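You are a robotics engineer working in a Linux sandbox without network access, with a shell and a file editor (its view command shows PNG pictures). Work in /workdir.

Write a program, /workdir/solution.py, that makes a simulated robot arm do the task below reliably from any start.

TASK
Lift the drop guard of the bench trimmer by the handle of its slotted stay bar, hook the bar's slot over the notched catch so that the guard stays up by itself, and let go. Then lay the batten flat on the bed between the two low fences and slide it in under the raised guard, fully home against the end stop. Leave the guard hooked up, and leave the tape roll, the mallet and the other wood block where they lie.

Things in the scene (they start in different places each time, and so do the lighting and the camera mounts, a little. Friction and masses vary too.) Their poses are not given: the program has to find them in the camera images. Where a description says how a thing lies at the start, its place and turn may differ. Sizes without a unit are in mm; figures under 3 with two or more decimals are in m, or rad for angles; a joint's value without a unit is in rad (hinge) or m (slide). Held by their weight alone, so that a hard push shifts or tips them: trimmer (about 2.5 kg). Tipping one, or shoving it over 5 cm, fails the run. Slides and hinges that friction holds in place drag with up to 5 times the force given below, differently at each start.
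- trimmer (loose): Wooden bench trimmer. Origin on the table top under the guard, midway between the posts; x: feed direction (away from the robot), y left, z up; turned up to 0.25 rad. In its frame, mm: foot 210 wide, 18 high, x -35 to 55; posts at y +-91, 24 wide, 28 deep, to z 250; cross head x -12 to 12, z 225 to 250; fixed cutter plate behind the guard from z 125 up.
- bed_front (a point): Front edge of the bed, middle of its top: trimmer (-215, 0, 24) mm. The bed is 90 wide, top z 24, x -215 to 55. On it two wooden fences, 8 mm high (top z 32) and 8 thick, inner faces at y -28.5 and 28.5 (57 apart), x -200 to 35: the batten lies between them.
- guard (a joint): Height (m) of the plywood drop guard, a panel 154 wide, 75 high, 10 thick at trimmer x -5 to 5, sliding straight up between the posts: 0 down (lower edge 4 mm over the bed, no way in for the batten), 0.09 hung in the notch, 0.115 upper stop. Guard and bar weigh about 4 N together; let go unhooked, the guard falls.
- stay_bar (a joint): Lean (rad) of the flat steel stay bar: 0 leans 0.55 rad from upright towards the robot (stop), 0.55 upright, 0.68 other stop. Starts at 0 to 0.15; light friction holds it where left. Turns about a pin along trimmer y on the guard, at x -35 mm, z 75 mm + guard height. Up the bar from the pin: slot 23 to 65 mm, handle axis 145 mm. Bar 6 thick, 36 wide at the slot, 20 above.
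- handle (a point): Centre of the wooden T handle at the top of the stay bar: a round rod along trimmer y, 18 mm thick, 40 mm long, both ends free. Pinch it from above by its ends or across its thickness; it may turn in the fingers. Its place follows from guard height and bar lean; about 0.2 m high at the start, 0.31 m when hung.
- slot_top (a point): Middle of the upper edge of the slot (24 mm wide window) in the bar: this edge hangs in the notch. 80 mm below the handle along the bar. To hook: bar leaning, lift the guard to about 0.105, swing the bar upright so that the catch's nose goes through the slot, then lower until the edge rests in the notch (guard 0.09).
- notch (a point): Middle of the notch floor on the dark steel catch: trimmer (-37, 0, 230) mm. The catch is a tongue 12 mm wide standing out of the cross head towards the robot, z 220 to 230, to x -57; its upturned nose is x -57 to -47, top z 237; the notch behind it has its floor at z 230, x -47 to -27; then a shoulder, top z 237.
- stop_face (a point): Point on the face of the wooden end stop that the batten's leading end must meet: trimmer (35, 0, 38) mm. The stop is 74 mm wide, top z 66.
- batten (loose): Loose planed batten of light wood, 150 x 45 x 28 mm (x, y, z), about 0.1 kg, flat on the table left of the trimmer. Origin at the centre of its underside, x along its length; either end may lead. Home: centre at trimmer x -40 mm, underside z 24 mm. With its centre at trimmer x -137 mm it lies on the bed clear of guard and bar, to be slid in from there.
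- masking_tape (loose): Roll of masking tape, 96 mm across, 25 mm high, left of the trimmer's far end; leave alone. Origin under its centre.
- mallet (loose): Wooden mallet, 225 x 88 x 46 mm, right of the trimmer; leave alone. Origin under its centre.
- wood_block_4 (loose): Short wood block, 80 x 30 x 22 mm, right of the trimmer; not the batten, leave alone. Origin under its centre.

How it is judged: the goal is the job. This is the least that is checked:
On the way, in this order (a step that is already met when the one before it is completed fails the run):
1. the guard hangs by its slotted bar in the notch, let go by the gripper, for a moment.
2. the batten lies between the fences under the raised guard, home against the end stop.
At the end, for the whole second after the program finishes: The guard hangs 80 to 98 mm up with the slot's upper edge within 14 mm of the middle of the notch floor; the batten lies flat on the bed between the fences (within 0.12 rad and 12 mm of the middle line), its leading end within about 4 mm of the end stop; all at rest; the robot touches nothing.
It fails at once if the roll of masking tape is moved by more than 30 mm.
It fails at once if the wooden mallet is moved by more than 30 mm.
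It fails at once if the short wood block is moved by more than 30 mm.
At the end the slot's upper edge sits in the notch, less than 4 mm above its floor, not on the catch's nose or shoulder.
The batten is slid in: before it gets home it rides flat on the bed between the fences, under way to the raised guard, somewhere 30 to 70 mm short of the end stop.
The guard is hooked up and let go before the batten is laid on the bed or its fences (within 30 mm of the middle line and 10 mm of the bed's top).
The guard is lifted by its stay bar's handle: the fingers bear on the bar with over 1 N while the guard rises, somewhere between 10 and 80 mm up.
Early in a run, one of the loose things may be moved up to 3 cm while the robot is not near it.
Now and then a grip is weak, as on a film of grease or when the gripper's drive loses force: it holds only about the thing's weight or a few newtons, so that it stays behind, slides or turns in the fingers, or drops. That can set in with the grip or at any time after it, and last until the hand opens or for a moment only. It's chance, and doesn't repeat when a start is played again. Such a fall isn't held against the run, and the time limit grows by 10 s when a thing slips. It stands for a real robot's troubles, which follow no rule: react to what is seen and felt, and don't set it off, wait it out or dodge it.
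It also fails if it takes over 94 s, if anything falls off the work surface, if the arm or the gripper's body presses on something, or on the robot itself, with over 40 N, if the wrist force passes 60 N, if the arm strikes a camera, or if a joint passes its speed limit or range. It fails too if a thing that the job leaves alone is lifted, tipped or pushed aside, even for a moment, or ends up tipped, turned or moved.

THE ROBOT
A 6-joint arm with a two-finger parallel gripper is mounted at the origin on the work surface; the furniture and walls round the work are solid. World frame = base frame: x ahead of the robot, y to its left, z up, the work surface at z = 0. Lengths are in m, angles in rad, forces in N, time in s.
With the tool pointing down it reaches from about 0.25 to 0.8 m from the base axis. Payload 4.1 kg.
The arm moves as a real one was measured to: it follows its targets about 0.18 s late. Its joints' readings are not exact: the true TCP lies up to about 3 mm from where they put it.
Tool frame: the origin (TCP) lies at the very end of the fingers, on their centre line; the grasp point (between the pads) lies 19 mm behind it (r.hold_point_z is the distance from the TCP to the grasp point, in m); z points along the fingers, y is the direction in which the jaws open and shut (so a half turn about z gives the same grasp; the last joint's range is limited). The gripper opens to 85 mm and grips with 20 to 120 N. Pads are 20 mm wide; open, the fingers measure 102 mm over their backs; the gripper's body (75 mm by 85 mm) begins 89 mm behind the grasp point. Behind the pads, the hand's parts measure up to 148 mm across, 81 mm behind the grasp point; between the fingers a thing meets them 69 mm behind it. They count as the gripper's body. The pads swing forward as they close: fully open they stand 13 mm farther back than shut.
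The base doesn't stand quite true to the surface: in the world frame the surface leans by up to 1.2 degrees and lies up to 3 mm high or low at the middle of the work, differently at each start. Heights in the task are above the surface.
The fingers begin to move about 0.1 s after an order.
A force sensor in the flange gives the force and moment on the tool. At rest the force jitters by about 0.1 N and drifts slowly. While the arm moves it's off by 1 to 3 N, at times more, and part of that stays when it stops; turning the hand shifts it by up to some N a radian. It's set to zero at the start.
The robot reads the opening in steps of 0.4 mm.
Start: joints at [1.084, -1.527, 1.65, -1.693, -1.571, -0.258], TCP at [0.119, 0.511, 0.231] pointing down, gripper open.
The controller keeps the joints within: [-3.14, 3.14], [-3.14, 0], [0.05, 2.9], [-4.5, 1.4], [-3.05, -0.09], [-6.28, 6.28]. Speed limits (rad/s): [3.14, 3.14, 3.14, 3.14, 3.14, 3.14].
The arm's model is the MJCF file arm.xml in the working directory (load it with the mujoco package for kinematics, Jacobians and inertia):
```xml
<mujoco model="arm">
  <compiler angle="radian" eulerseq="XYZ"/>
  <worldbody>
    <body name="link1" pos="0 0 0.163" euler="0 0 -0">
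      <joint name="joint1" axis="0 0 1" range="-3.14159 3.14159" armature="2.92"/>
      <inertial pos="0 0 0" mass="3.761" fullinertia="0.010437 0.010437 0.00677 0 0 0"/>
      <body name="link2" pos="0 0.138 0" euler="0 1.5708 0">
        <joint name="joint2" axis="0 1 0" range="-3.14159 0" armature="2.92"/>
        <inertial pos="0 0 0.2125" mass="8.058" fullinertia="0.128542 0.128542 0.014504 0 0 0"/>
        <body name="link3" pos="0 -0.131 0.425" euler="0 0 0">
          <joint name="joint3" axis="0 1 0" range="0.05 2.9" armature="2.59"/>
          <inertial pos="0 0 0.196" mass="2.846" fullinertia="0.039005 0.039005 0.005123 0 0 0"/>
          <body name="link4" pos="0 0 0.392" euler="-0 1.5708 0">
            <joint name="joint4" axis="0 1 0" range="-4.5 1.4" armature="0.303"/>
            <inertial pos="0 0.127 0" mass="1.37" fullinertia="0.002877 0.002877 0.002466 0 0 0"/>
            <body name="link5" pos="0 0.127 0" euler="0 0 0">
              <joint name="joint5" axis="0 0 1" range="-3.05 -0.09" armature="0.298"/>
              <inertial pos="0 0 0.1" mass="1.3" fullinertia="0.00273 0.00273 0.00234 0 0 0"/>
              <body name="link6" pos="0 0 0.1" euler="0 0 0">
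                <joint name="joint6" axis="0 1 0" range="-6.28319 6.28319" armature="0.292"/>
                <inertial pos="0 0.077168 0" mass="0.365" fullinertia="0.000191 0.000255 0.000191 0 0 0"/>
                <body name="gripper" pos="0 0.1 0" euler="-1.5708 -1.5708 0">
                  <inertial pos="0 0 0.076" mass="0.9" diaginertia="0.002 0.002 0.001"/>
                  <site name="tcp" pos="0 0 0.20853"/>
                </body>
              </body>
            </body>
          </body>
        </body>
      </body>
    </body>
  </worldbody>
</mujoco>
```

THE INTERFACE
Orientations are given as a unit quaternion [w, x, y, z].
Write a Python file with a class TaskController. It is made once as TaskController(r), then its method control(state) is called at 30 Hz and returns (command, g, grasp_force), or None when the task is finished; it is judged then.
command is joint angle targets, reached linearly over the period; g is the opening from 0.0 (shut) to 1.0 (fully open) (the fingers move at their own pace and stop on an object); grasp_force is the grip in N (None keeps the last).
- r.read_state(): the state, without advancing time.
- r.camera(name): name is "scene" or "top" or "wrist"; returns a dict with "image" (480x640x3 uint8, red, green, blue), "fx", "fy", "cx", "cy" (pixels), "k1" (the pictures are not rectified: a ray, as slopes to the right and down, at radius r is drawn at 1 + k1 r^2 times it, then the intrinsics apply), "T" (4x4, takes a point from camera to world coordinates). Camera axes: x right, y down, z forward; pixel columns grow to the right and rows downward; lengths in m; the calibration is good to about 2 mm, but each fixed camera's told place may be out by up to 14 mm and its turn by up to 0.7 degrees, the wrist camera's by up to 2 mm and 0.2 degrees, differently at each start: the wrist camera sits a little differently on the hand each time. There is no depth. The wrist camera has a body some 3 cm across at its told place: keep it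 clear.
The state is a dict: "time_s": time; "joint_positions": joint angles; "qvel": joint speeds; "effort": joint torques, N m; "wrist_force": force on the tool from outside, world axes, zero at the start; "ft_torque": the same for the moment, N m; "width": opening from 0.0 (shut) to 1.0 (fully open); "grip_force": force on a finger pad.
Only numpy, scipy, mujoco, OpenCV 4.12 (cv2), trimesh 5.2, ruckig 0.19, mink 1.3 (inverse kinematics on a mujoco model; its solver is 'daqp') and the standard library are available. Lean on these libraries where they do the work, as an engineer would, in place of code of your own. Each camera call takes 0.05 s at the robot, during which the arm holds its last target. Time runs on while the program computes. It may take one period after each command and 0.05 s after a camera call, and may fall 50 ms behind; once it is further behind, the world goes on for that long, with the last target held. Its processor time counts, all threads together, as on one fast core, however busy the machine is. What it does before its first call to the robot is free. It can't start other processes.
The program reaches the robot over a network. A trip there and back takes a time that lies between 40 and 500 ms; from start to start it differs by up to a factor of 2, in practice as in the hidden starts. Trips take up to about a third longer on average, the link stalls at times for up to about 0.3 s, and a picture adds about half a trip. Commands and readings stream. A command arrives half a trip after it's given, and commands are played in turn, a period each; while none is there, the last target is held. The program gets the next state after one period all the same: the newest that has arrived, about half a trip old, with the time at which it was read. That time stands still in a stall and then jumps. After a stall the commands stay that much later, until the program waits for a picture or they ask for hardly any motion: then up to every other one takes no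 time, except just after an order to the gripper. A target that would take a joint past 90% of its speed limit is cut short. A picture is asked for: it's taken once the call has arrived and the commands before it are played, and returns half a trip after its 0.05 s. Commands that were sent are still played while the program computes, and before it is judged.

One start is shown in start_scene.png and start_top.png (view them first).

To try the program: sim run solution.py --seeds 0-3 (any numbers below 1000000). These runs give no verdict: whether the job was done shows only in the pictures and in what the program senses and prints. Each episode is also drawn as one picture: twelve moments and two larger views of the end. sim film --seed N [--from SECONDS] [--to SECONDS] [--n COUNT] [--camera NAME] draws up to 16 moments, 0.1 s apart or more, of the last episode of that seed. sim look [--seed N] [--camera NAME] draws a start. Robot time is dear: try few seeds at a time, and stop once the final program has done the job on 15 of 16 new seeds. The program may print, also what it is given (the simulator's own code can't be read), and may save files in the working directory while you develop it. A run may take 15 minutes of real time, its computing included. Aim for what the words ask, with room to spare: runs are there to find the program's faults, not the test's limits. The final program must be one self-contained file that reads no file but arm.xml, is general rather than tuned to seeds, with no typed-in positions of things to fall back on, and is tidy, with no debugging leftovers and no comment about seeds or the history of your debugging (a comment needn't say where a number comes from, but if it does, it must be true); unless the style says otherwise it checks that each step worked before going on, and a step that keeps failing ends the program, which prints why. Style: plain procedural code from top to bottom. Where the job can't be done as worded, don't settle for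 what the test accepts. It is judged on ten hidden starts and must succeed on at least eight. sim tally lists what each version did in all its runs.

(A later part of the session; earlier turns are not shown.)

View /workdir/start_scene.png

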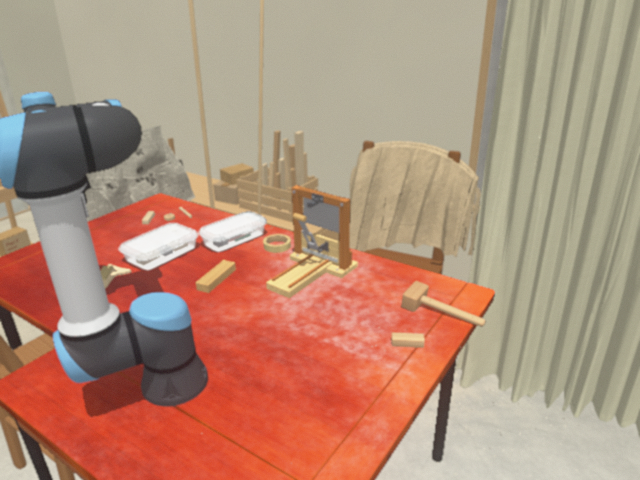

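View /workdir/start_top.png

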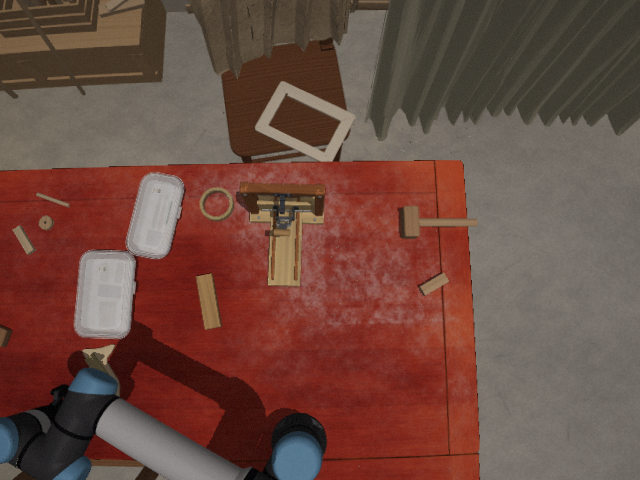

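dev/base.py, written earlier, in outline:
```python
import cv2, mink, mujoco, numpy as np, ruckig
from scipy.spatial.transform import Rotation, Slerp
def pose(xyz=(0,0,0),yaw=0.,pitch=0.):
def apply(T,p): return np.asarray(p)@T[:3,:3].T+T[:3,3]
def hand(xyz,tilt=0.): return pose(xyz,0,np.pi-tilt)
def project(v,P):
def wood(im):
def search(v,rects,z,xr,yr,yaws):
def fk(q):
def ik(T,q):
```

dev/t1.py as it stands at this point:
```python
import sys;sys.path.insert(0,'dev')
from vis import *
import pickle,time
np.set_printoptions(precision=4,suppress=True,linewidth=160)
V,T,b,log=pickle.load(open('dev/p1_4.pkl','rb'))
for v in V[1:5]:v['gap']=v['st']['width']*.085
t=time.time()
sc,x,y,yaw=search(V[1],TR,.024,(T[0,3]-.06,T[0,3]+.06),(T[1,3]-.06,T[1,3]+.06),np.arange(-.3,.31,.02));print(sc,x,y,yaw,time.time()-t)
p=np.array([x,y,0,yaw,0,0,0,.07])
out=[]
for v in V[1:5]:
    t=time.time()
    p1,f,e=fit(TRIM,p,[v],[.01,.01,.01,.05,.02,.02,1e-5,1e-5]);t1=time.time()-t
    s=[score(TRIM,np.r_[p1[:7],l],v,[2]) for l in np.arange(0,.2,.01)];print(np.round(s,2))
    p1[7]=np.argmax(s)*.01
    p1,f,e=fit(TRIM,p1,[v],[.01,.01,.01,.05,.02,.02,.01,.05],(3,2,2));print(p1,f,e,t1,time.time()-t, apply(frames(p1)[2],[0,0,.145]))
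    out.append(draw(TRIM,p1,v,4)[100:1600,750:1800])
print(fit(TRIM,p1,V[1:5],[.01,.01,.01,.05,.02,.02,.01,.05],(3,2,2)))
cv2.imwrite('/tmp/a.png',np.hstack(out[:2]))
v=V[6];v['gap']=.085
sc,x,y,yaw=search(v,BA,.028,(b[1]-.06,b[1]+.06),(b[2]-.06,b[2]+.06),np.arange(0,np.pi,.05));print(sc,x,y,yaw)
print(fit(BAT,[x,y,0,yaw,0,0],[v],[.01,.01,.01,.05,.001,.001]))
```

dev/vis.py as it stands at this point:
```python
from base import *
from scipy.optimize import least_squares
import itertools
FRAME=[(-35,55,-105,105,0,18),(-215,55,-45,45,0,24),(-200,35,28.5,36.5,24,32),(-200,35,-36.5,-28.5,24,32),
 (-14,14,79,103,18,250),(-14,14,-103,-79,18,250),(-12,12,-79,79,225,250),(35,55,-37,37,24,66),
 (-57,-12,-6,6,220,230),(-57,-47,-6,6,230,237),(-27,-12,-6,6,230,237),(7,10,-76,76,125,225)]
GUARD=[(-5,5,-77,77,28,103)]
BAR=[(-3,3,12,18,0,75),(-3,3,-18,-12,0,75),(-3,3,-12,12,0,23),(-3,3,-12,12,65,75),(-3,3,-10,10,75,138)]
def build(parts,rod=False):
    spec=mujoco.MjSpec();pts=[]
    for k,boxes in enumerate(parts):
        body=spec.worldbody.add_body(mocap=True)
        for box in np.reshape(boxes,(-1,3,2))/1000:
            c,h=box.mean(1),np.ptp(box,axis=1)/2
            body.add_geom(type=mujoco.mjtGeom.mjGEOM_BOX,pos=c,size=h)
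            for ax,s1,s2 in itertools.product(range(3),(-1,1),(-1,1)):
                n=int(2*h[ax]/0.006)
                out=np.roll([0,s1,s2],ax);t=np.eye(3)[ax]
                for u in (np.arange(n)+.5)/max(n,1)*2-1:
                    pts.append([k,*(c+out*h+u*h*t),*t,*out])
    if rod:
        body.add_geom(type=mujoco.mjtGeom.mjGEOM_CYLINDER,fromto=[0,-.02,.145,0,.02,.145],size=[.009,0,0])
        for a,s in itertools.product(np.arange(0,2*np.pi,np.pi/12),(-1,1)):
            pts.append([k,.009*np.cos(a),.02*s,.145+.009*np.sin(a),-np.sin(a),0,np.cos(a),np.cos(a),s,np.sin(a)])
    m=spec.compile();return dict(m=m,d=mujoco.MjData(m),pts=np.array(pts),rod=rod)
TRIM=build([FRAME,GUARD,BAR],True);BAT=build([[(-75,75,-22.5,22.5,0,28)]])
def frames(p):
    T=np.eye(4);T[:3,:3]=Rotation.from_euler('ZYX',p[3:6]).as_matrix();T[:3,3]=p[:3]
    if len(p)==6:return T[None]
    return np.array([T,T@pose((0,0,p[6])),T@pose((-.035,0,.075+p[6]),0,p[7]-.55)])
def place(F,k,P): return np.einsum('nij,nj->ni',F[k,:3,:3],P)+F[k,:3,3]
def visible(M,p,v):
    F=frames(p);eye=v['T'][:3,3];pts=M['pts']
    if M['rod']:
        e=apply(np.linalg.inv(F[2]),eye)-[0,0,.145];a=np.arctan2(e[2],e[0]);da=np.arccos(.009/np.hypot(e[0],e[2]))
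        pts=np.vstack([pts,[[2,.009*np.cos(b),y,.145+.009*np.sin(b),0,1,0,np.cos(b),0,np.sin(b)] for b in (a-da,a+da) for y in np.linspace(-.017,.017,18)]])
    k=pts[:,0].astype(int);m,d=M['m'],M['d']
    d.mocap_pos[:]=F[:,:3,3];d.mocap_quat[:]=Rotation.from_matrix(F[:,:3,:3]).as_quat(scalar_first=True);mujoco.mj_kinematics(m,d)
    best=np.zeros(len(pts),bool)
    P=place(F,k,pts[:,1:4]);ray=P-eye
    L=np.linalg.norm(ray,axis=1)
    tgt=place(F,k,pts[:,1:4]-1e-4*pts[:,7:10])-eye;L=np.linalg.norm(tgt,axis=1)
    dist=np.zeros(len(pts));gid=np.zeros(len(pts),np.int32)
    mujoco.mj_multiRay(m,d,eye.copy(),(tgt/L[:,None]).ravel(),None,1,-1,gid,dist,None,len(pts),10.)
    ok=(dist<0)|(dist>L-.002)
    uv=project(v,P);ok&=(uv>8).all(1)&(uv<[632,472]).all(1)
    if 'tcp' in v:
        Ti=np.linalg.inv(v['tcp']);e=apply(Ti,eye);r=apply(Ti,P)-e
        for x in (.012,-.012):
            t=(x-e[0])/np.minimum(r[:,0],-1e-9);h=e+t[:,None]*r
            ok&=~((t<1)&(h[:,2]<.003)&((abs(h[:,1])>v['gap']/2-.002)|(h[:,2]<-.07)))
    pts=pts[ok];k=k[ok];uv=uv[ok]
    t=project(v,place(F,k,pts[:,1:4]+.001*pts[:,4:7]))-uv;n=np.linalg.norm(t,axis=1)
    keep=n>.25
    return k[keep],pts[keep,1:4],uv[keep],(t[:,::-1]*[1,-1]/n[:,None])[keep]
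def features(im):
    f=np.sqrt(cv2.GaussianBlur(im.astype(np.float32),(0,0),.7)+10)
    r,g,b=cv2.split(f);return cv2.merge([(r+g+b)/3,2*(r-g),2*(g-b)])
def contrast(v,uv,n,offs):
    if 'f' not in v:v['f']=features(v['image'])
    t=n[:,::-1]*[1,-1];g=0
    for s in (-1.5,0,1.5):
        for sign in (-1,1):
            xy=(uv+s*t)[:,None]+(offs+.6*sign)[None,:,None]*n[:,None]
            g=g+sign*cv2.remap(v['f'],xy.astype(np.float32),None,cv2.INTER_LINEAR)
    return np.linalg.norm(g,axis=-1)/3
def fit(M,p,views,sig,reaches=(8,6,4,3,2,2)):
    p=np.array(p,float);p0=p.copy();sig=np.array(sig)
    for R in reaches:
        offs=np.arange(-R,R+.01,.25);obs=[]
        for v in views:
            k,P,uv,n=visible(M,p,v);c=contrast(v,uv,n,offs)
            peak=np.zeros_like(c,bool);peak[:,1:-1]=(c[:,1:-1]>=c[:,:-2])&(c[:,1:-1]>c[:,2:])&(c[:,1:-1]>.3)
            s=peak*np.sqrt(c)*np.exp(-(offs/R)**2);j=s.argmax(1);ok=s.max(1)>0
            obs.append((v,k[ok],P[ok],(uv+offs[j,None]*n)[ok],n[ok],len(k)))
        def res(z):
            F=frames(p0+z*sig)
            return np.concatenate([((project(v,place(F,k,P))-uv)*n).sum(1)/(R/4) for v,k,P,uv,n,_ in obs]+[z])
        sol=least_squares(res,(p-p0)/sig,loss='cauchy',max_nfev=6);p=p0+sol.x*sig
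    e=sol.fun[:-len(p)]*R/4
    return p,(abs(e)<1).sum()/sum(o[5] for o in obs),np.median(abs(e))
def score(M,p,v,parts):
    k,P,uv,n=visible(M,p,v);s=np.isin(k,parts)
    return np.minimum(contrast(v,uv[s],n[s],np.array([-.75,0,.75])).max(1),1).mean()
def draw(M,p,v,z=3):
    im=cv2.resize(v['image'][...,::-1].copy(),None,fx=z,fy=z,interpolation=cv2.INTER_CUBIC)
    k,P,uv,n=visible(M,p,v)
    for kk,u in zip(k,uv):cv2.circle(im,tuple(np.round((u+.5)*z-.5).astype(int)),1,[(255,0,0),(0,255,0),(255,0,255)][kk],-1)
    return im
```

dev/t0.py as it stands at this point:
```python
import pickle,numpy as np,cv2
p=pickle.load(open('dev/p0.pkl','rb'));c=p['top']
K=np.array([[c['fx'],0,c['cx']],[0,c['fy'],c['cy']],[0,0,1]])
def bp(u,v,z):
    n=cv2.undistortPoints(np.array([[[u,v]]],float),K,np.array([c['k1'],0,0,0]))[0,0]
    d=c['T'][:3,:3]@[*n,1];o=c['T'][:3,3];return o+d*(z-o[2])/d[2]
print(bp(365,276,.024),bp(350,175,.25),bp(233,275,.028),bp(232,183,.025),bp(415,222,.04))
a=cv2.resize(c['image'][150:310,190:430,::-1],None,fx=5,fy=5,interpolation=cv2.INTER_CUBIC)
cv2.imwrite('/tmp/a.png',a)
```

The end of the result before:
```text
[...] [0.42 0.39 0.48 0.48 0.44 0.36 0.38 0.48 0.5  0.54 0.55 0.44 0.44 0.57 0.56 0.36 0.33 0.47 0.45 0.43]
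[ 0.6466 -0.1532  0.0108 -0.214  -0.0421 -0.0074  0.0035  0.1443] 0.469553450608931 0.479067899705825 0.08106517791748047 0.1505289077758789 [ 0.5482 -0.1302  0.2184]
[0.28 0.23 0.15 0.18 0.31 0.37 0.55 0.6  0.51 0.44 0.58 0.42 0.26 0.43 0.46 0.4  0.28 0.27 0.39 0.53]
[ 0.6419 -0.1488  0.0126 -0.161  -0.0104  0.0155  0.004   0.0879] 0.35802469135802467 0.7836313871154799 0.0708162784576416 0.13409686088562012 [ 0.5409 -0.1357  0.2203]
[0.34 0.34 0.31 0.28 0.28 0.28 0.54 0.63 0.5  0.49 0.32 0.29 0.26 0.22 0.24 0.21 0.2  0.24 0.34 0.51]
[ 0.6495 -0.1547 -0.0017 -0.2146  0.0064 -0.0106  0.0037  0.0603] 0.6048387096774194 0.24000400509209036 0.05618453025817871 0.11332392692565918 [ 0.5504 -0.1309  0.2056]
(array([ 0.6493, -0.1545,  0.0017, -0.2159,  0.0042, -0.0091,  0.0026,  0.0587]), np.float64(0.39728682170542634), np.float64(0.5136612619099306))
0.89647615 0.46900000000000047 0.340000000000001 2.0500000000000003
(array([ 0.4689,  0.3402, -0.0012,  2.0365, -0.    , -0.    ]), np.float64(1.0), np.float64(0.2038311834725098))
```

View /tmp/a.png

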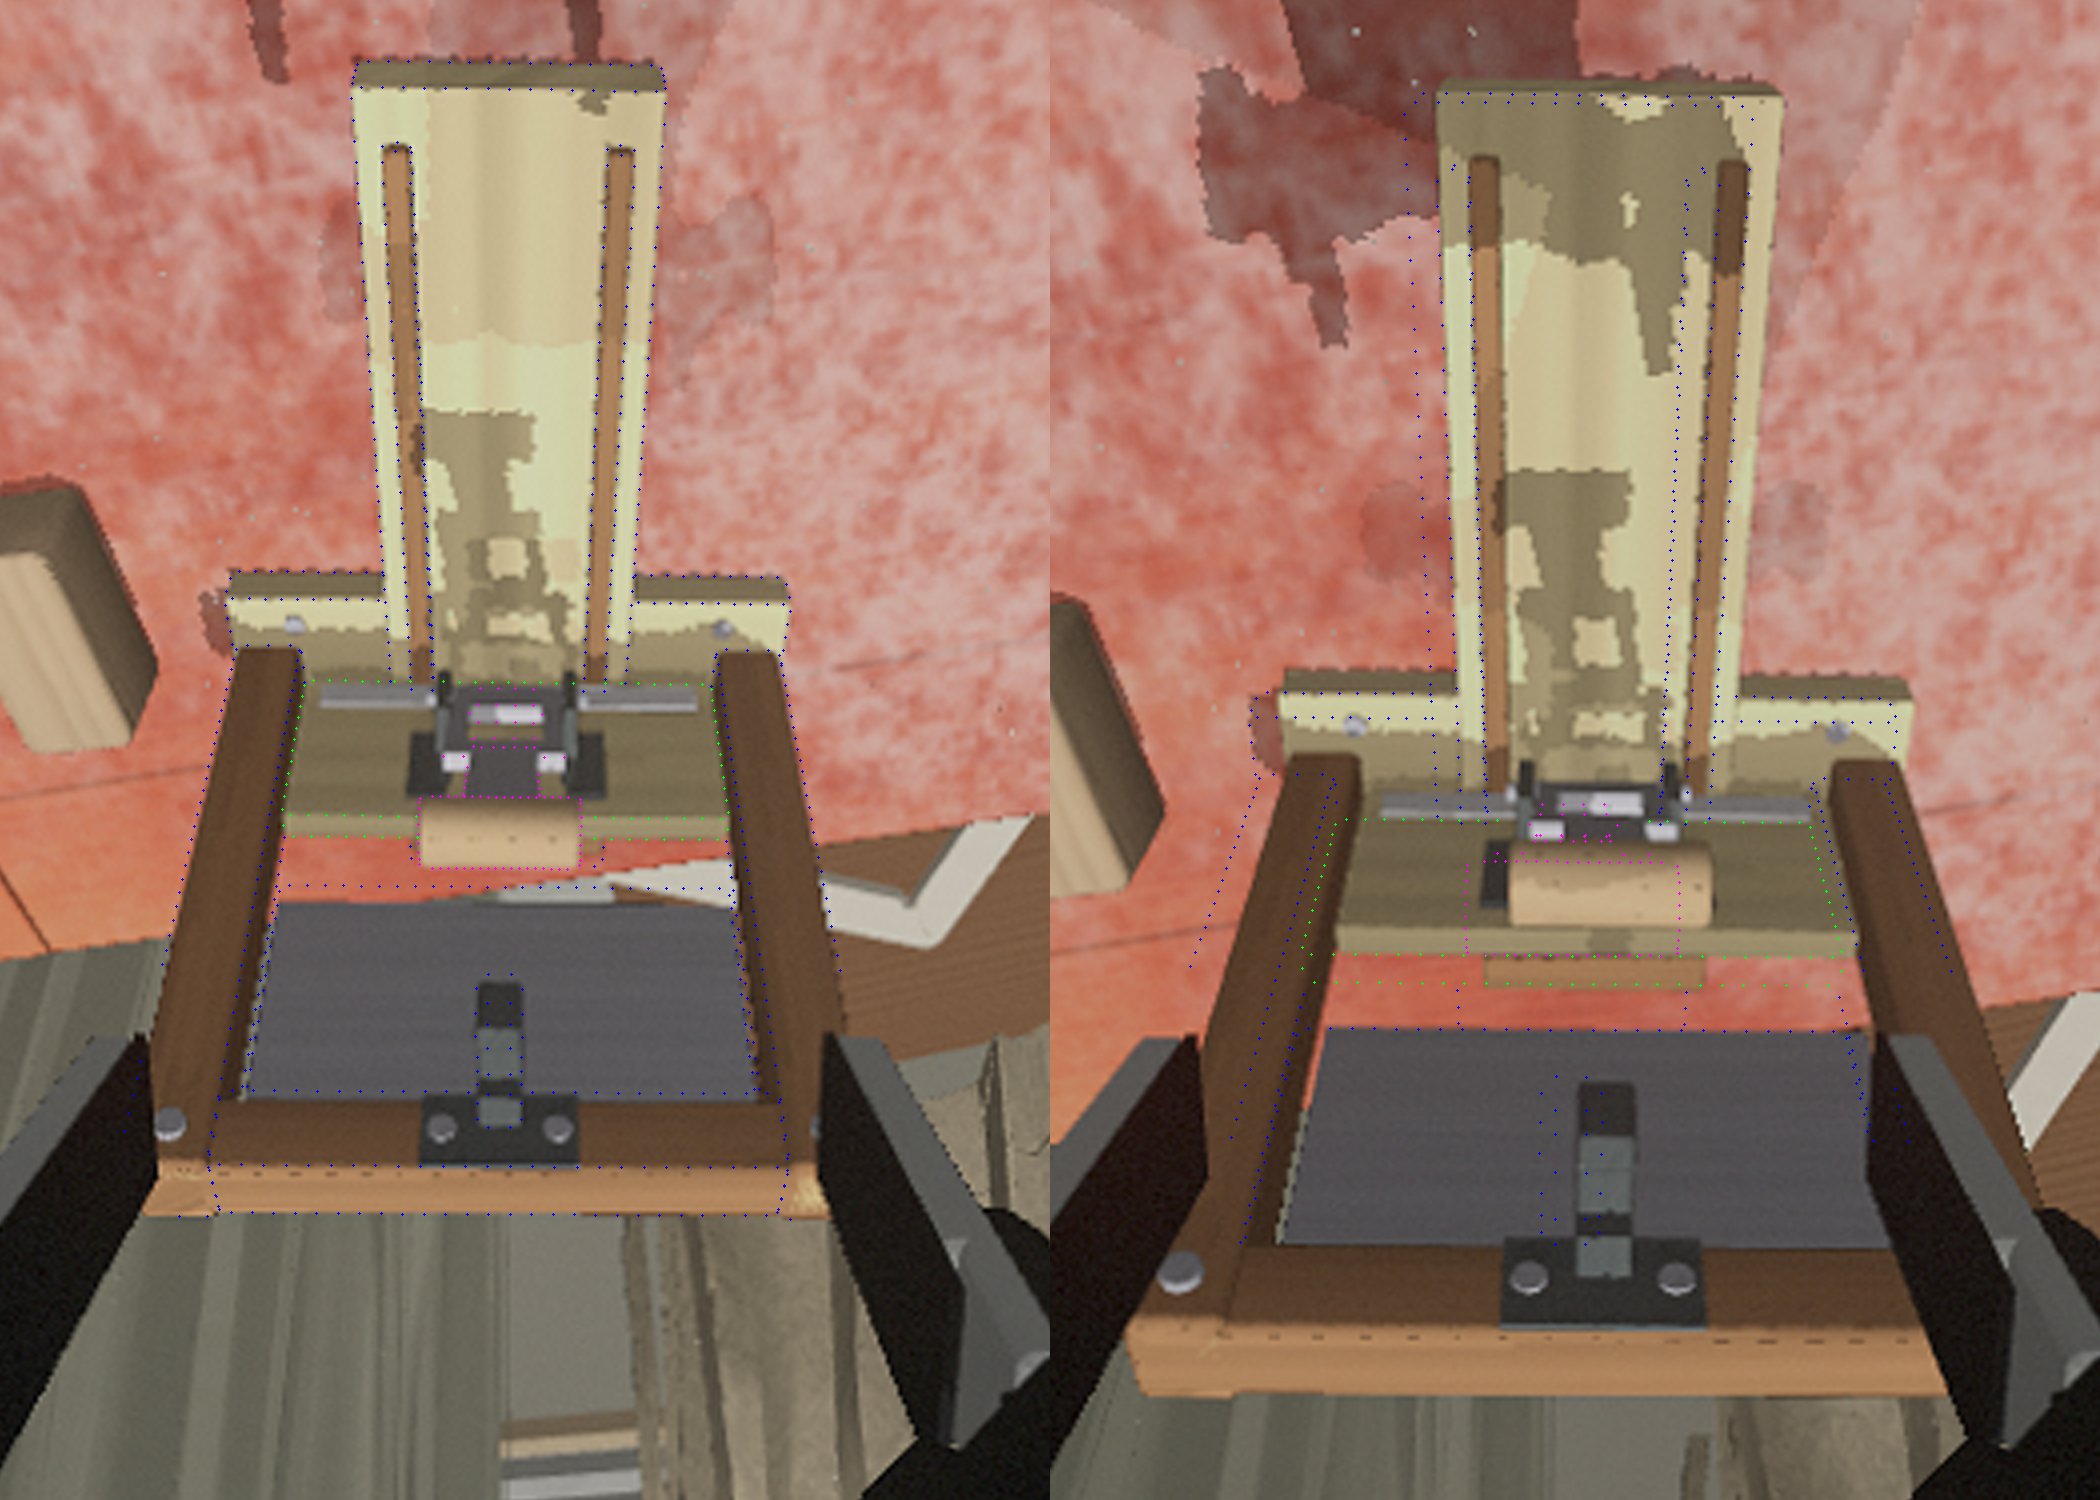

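```bash
cd /workdir; cat >> dev/vis.py <<'E'
def align(M,p,v,steps,parts=(0,)):
    k,P,uv,n=visible(M,p,v);s=np.isin(k,parts);k,P,uv,n=k[s],P[s],uv[s],n[s]
    offs=np.arange(-40,41.)
    c=np.minimum(contrast(v,uv,n,offs),1.5);c=cv2.GaussianBlur(c,(5,1),1)
    J=np.array([((project(v,place(frames(p+1e-4*e),k,P))-uv)*n).sum(1)/1e-4 for e in np.eye(len(p))[list(steps)]])
    G=np.array(list(itertools.product(*steps.values())))
    idx=np.clip(np.rint(G@J).astype(int)+40,0,80)
    sc=c[np.arange(len(k)),idx].mean(1)
    p=p.copy();p[list(steps)]+=G[sc.argmax()];return p,sc.max()
E
sed -i 's/(7,10,-76,76,125,225)/(12,15,-76,76,125,225)/; s/h\[:,2\]<-.07/h[:,2]<-.08/' dev/vis.py
cat > dev/t1.py <<'E'
import sys;sys.path.insert(0,'dev')
from vis import *
import pickle,time
np.set_printoptions(precision=4,suppress=True,linewidth=160)
V,T,b,log=pickle.load(open('dev/p1_4.pkl','rb'))
for v in V[1:5]:v['gap']=v['st']['width']*.085
t=time.time()
sc,x,y,yaw=search(V[1],TR,.024,(T[0,3]-.06,T[0,3]+.06),(T[1,3]-.06,T[1,3]+.06),np.arange(-.3,.31,.02));print(sc,x,y,yaw,time.time()-t)
p=np.array([x,y,0,yaw,0,0,0,.07])
out=[]
for v in V[1:5]:
    t=time.time()
    p1,s=align(TRIM,p,v,{0:np.arange(-.015,.016,.0015),1:np.arange(-.015,.016,.0015),3:np.arange(-.04,.041,.01)});print('al',p1,s,time.time()-t)
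    p1,f,e=fit(TRIM,p1,[v],[.01,.01,.01,.05,.02,.02,1e-5,1e-5],(5,4,3));t1=time.time()-t
    s=[score(TRIM,np.r_[p1[:7],l],v,[2]) for l in np.arange(0,.2,.01)];print(np.round(s,2))
    p1[7]=np.argmax(s)*.01
    p1,f,e=fit(TRIM,p1,[v],[.01,.01,.01,.05,.02,.02,.01,.05],(3,2,2));print(p1,f,e,t1,time.time()-t, apply(frames(p1)[2],[0,0,.145]))
p1,f,e=fit(TRIM,p1,V[1:5],[.01,.01,.01,.05,.02,.02,.01,.05],(3,2,2));print(p1,f,e)
cv2.imwrite('/tmp/a.png',np.hstack([draw(TRIM,p1,v,5)[700:2050,1000:2150] for v in V[1:3]]))
E
python dev/t1.py
```

View /tmp/a.png

```text
0.6774384 0.6480000000000007 -0.1589999999999993 -0.21999999999999992 0.05699443817138672
al [ 0.654  -0.1605  0.     -0.21    0.      0.      0.      0.07  ] 0.90990627 0.07266974449157715
[0.72 0.73 0.74 0.71 0.64 0.55 0.56 0.57 0.55 0.52 0.76 0.89 0.88 0.86 0.76 0.78 0.73 0.71 0.67 0.64]
[ 0.6546 -0.1616 -0.0013 -0.218   0.0025 -0.0052 -0.0002  0.1187] 0.8245219347581553 0.2557626644107206 0.12738943099975586 0.20874643325805664 [ 0.562  -0.14    0.2055]
al [ 0.6465 -0.1455  0.     -0.22    0.      0.      0.      0.07  ] 0.82812244 0.036376237869262695
[0.54 0.53 0.64 0.61 0.62 0.6  0.58 0.68 0.7  0.81 0.93 0.81 0.62 0.71 0.76 0.7  0.51 0.48 0.62 0.57]
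[ 0.6449 -0.1454 -0.001  -0.2176  0.0091 -0.0054 -0.0006  0.1107] 0.817470664928292 0.2678021121714263 0.08648395538330078 0.1706528663635254 [ 0.5526 -0.1239  0.2055]
al [ 0.645  -0.1455  0.     -0.22    0.      0.      0.      0.07  ] 0.9627246 0.020350217819213867
[0.53 0.51 0.53 0.47 0.5  0.46 0.53 0.59 0.65 0.71 0.99 0.98 0.71 0.61 0.7  0.55 0.42 0.58 0.54 0.49]
[ 0.6446 -0.1455 -0.0012 -0.2173  0.0133 -0.0066 -0.0008  0.106 ] 0.8766666666666667 0.2589352435968884 0.05897045135498047 0.13800287246704102 [ 0.5526 -0.1238  0.2052]
al [ 0.6435 -0.1455  0.     -0.22    0.      0.      0.      0.07  ] 0.9542967 0.014705896377563477
[0.48 0.4  0.32 0.31 0.28 0.27 0.3  0.33 0.26 0.3  0.31 0.32 0.82 0.84 0.61 0.56 0.34 0.33 0.26 0.3 ]
[ 0.6444 -0.1456 -0.0019 -0.2163  0.0126 -0.0072 -0.0003  0.1053] 0.9488372093023256 0.23539210872557112 0.05135202407836914 0.1169288158416748 [ 0.5522 -0.1238  0.2049]
[ 0.6447 -0.1455 -0.0011 -0.217   0.0088 -0.0057 -0.0004  0.1091] 0.6352413019079686 0.2670131131390946
```

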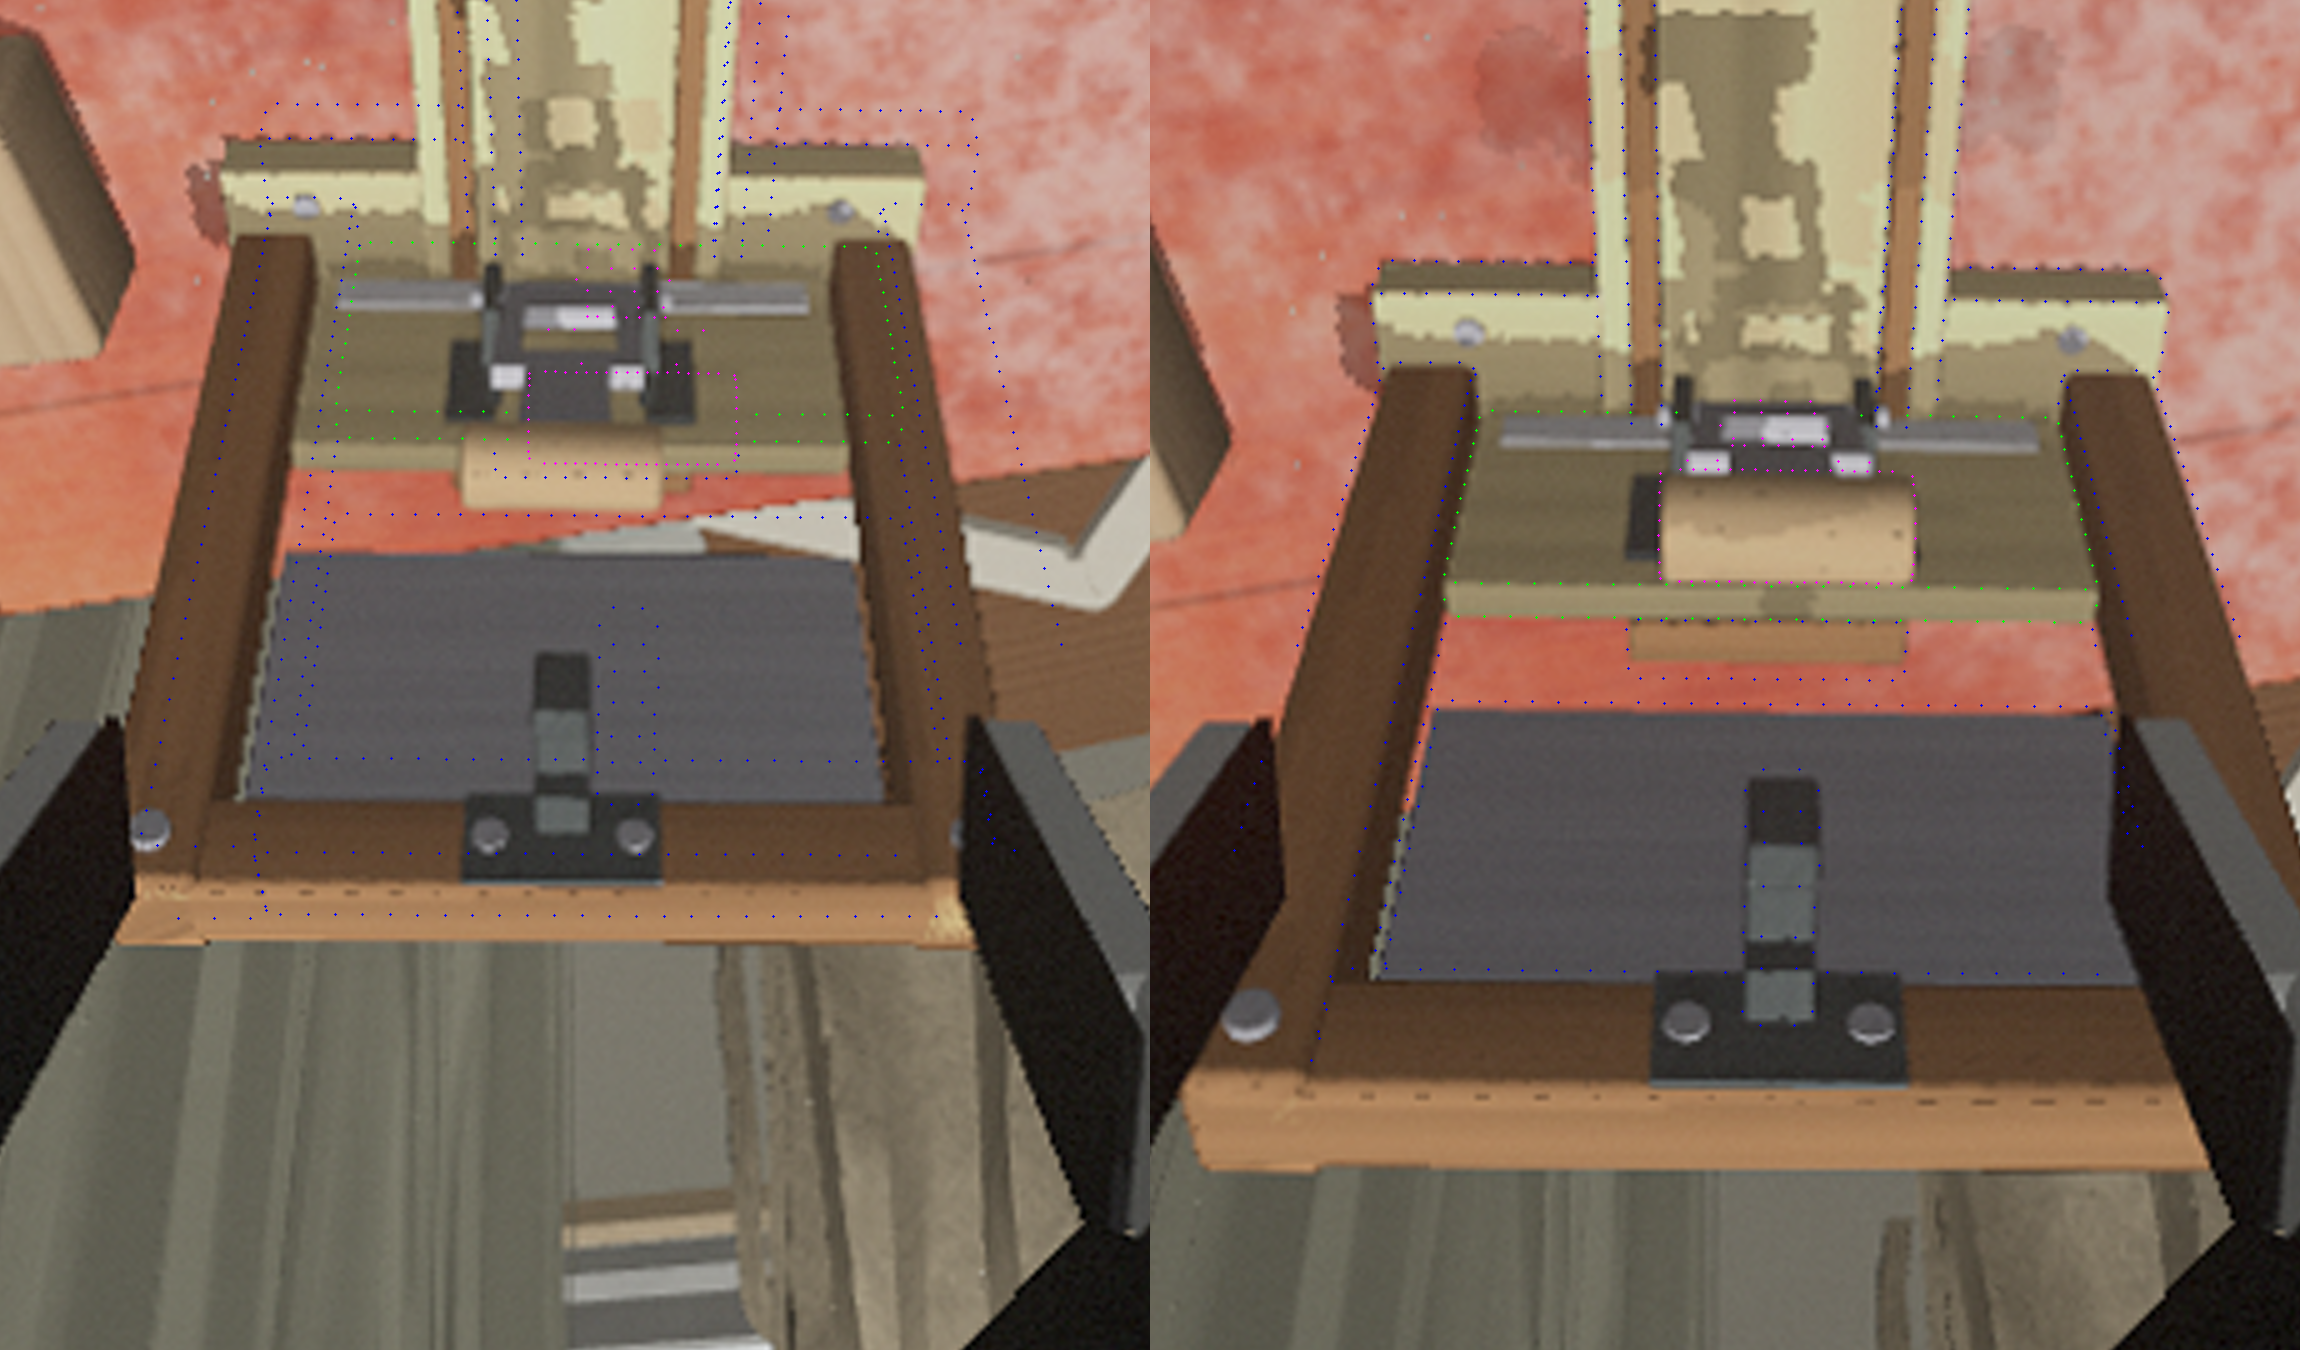

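```bash
cd /workdir; for s in $(seq 10 33); do sim look --seed $s --camera top; done | awk '{print $2}' > /tmp/l.txt; python - <<'E'
import sys;sys.path.insert(0,'dev')
from base import *
import pickle
c=pickle.load(open('dev/p0.pkl','rb'))['top']
ims=[]
for f in open('/tmp/l.txt').read().split():
    im=cv2.imread(f);c['image']=im[...,::-1];ims.append(im[150:390,60:480])
    a=search(c,TR,.024,(.4,.85),(-.35,.35),np.arange(-.3,.31,.05))
    b=search(c,BA,.028,(.2,.75),(a[2]+.12,.55),np.arange(0,np.pi,.1))
    print(np.round(a,3),np.round(b,3))
cv2.imwrite('/tmp/m.png',np.vstack([np.hstack(ims[i:i+4]) for i in range(0,24,4)]))
V=pickle.load(open('dev/p1_4.pkl','rb'))[0]
cv2.imwrite('/tmp/a.png',np.hstack([cv2.resize(V[5]['image'][180:300,80:280,::-1],None,fx=5,fy=5,interpolation=cv2.INTER_CUBIC)]))
E
```

View /tmp/m.png

View /tmp/a.png

```text
[ 0.708  0.622 -0.044 -0.15 ] [0.95  0.383 0.265 2.5  ]
[ 0.732  0.577 -0.032 -0.25 ] [0.978 0.332 0.343 2.1  ]
[ 0.701  0.601  0.031 -0.2  ] [0.953 0.47  0.319 2.2  ]
[ 0.717  0.655  0.019 -0.1  ] [0.975 0.305 0.286 2.6  ]
[ 0.729  0.589 -0.032  0.15 ] [0.978 0.35  0.34  1.4  ]
[ 0.695  0.598  0.04  -0.25 ] [0.95  0.404 0.238 1.5  ]
[ 0.742  0.643 -0.008 -0.1  ] [0.966 0.515 0.184 1.4  ]
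[ 0.714  0.622 -0.086 -0.05 ] [0.956 0.398 0.166 2.2  ]
[ 0.706  0.631 -0.083 -0.2  ] [0.942 0.44  0.241 0.8  ]
[ 0.727  0.619 -0.122 -0.2  ] [0.956 0.401 0.361 2.5  ]
[ 0.716  0.601 -0.032 -0.   ] [0.973 0.419 0.184 3.   ]
[ 0.721  0.622 -0.038 -0.25 ] [0.949 0.464 0.268 0.7  ]
[ 0.715  0.598 -0.032  0.05 ] [0.966 0.437 0.286 2.9  ]
[ 0.713  0.61  -0.131 -0.25 ] [0.97  0.539 0.223 0.3  ]
[ 0.732  0.628 -0.167 -0.   ] [0.972 0.506 0.136 2.3  ]
[ 0.725  0.646 -0.059 -0.1  ] [0.97  0.431 0.139 1.9  ]
[ 0.713  0.622 -0.02   0.1  ] [0.955 0.503 0.187 0.2  ]
[ 0.723  0.649 -0.068 -0.15 ] [0.948 0.404 0.367 2.8  ]
[ 0.713  0.595 -0.044 -0.2  ] [0.971 0.386 0.205 0.2  ]
[ 0.734  0.598 -0.08  -0.15 ] [0.931 0.416 0.238 1.3  ]
[ 0.714  0.613 -0.14  -0.   ] [0.953 0.428 0.184 1.9  ]
[ 0.728  0.619 -0.131 -0.   ] [0.966 0.47  0.139 0.7  ]
[ 0.714  0.613  0.064 -0.1  ] [0.943 0.368 0.184 1.   ]
[ 0.694  0.607 -0.05  -0.15 ] [0.943 0.347 0.16  1.5  ]
```

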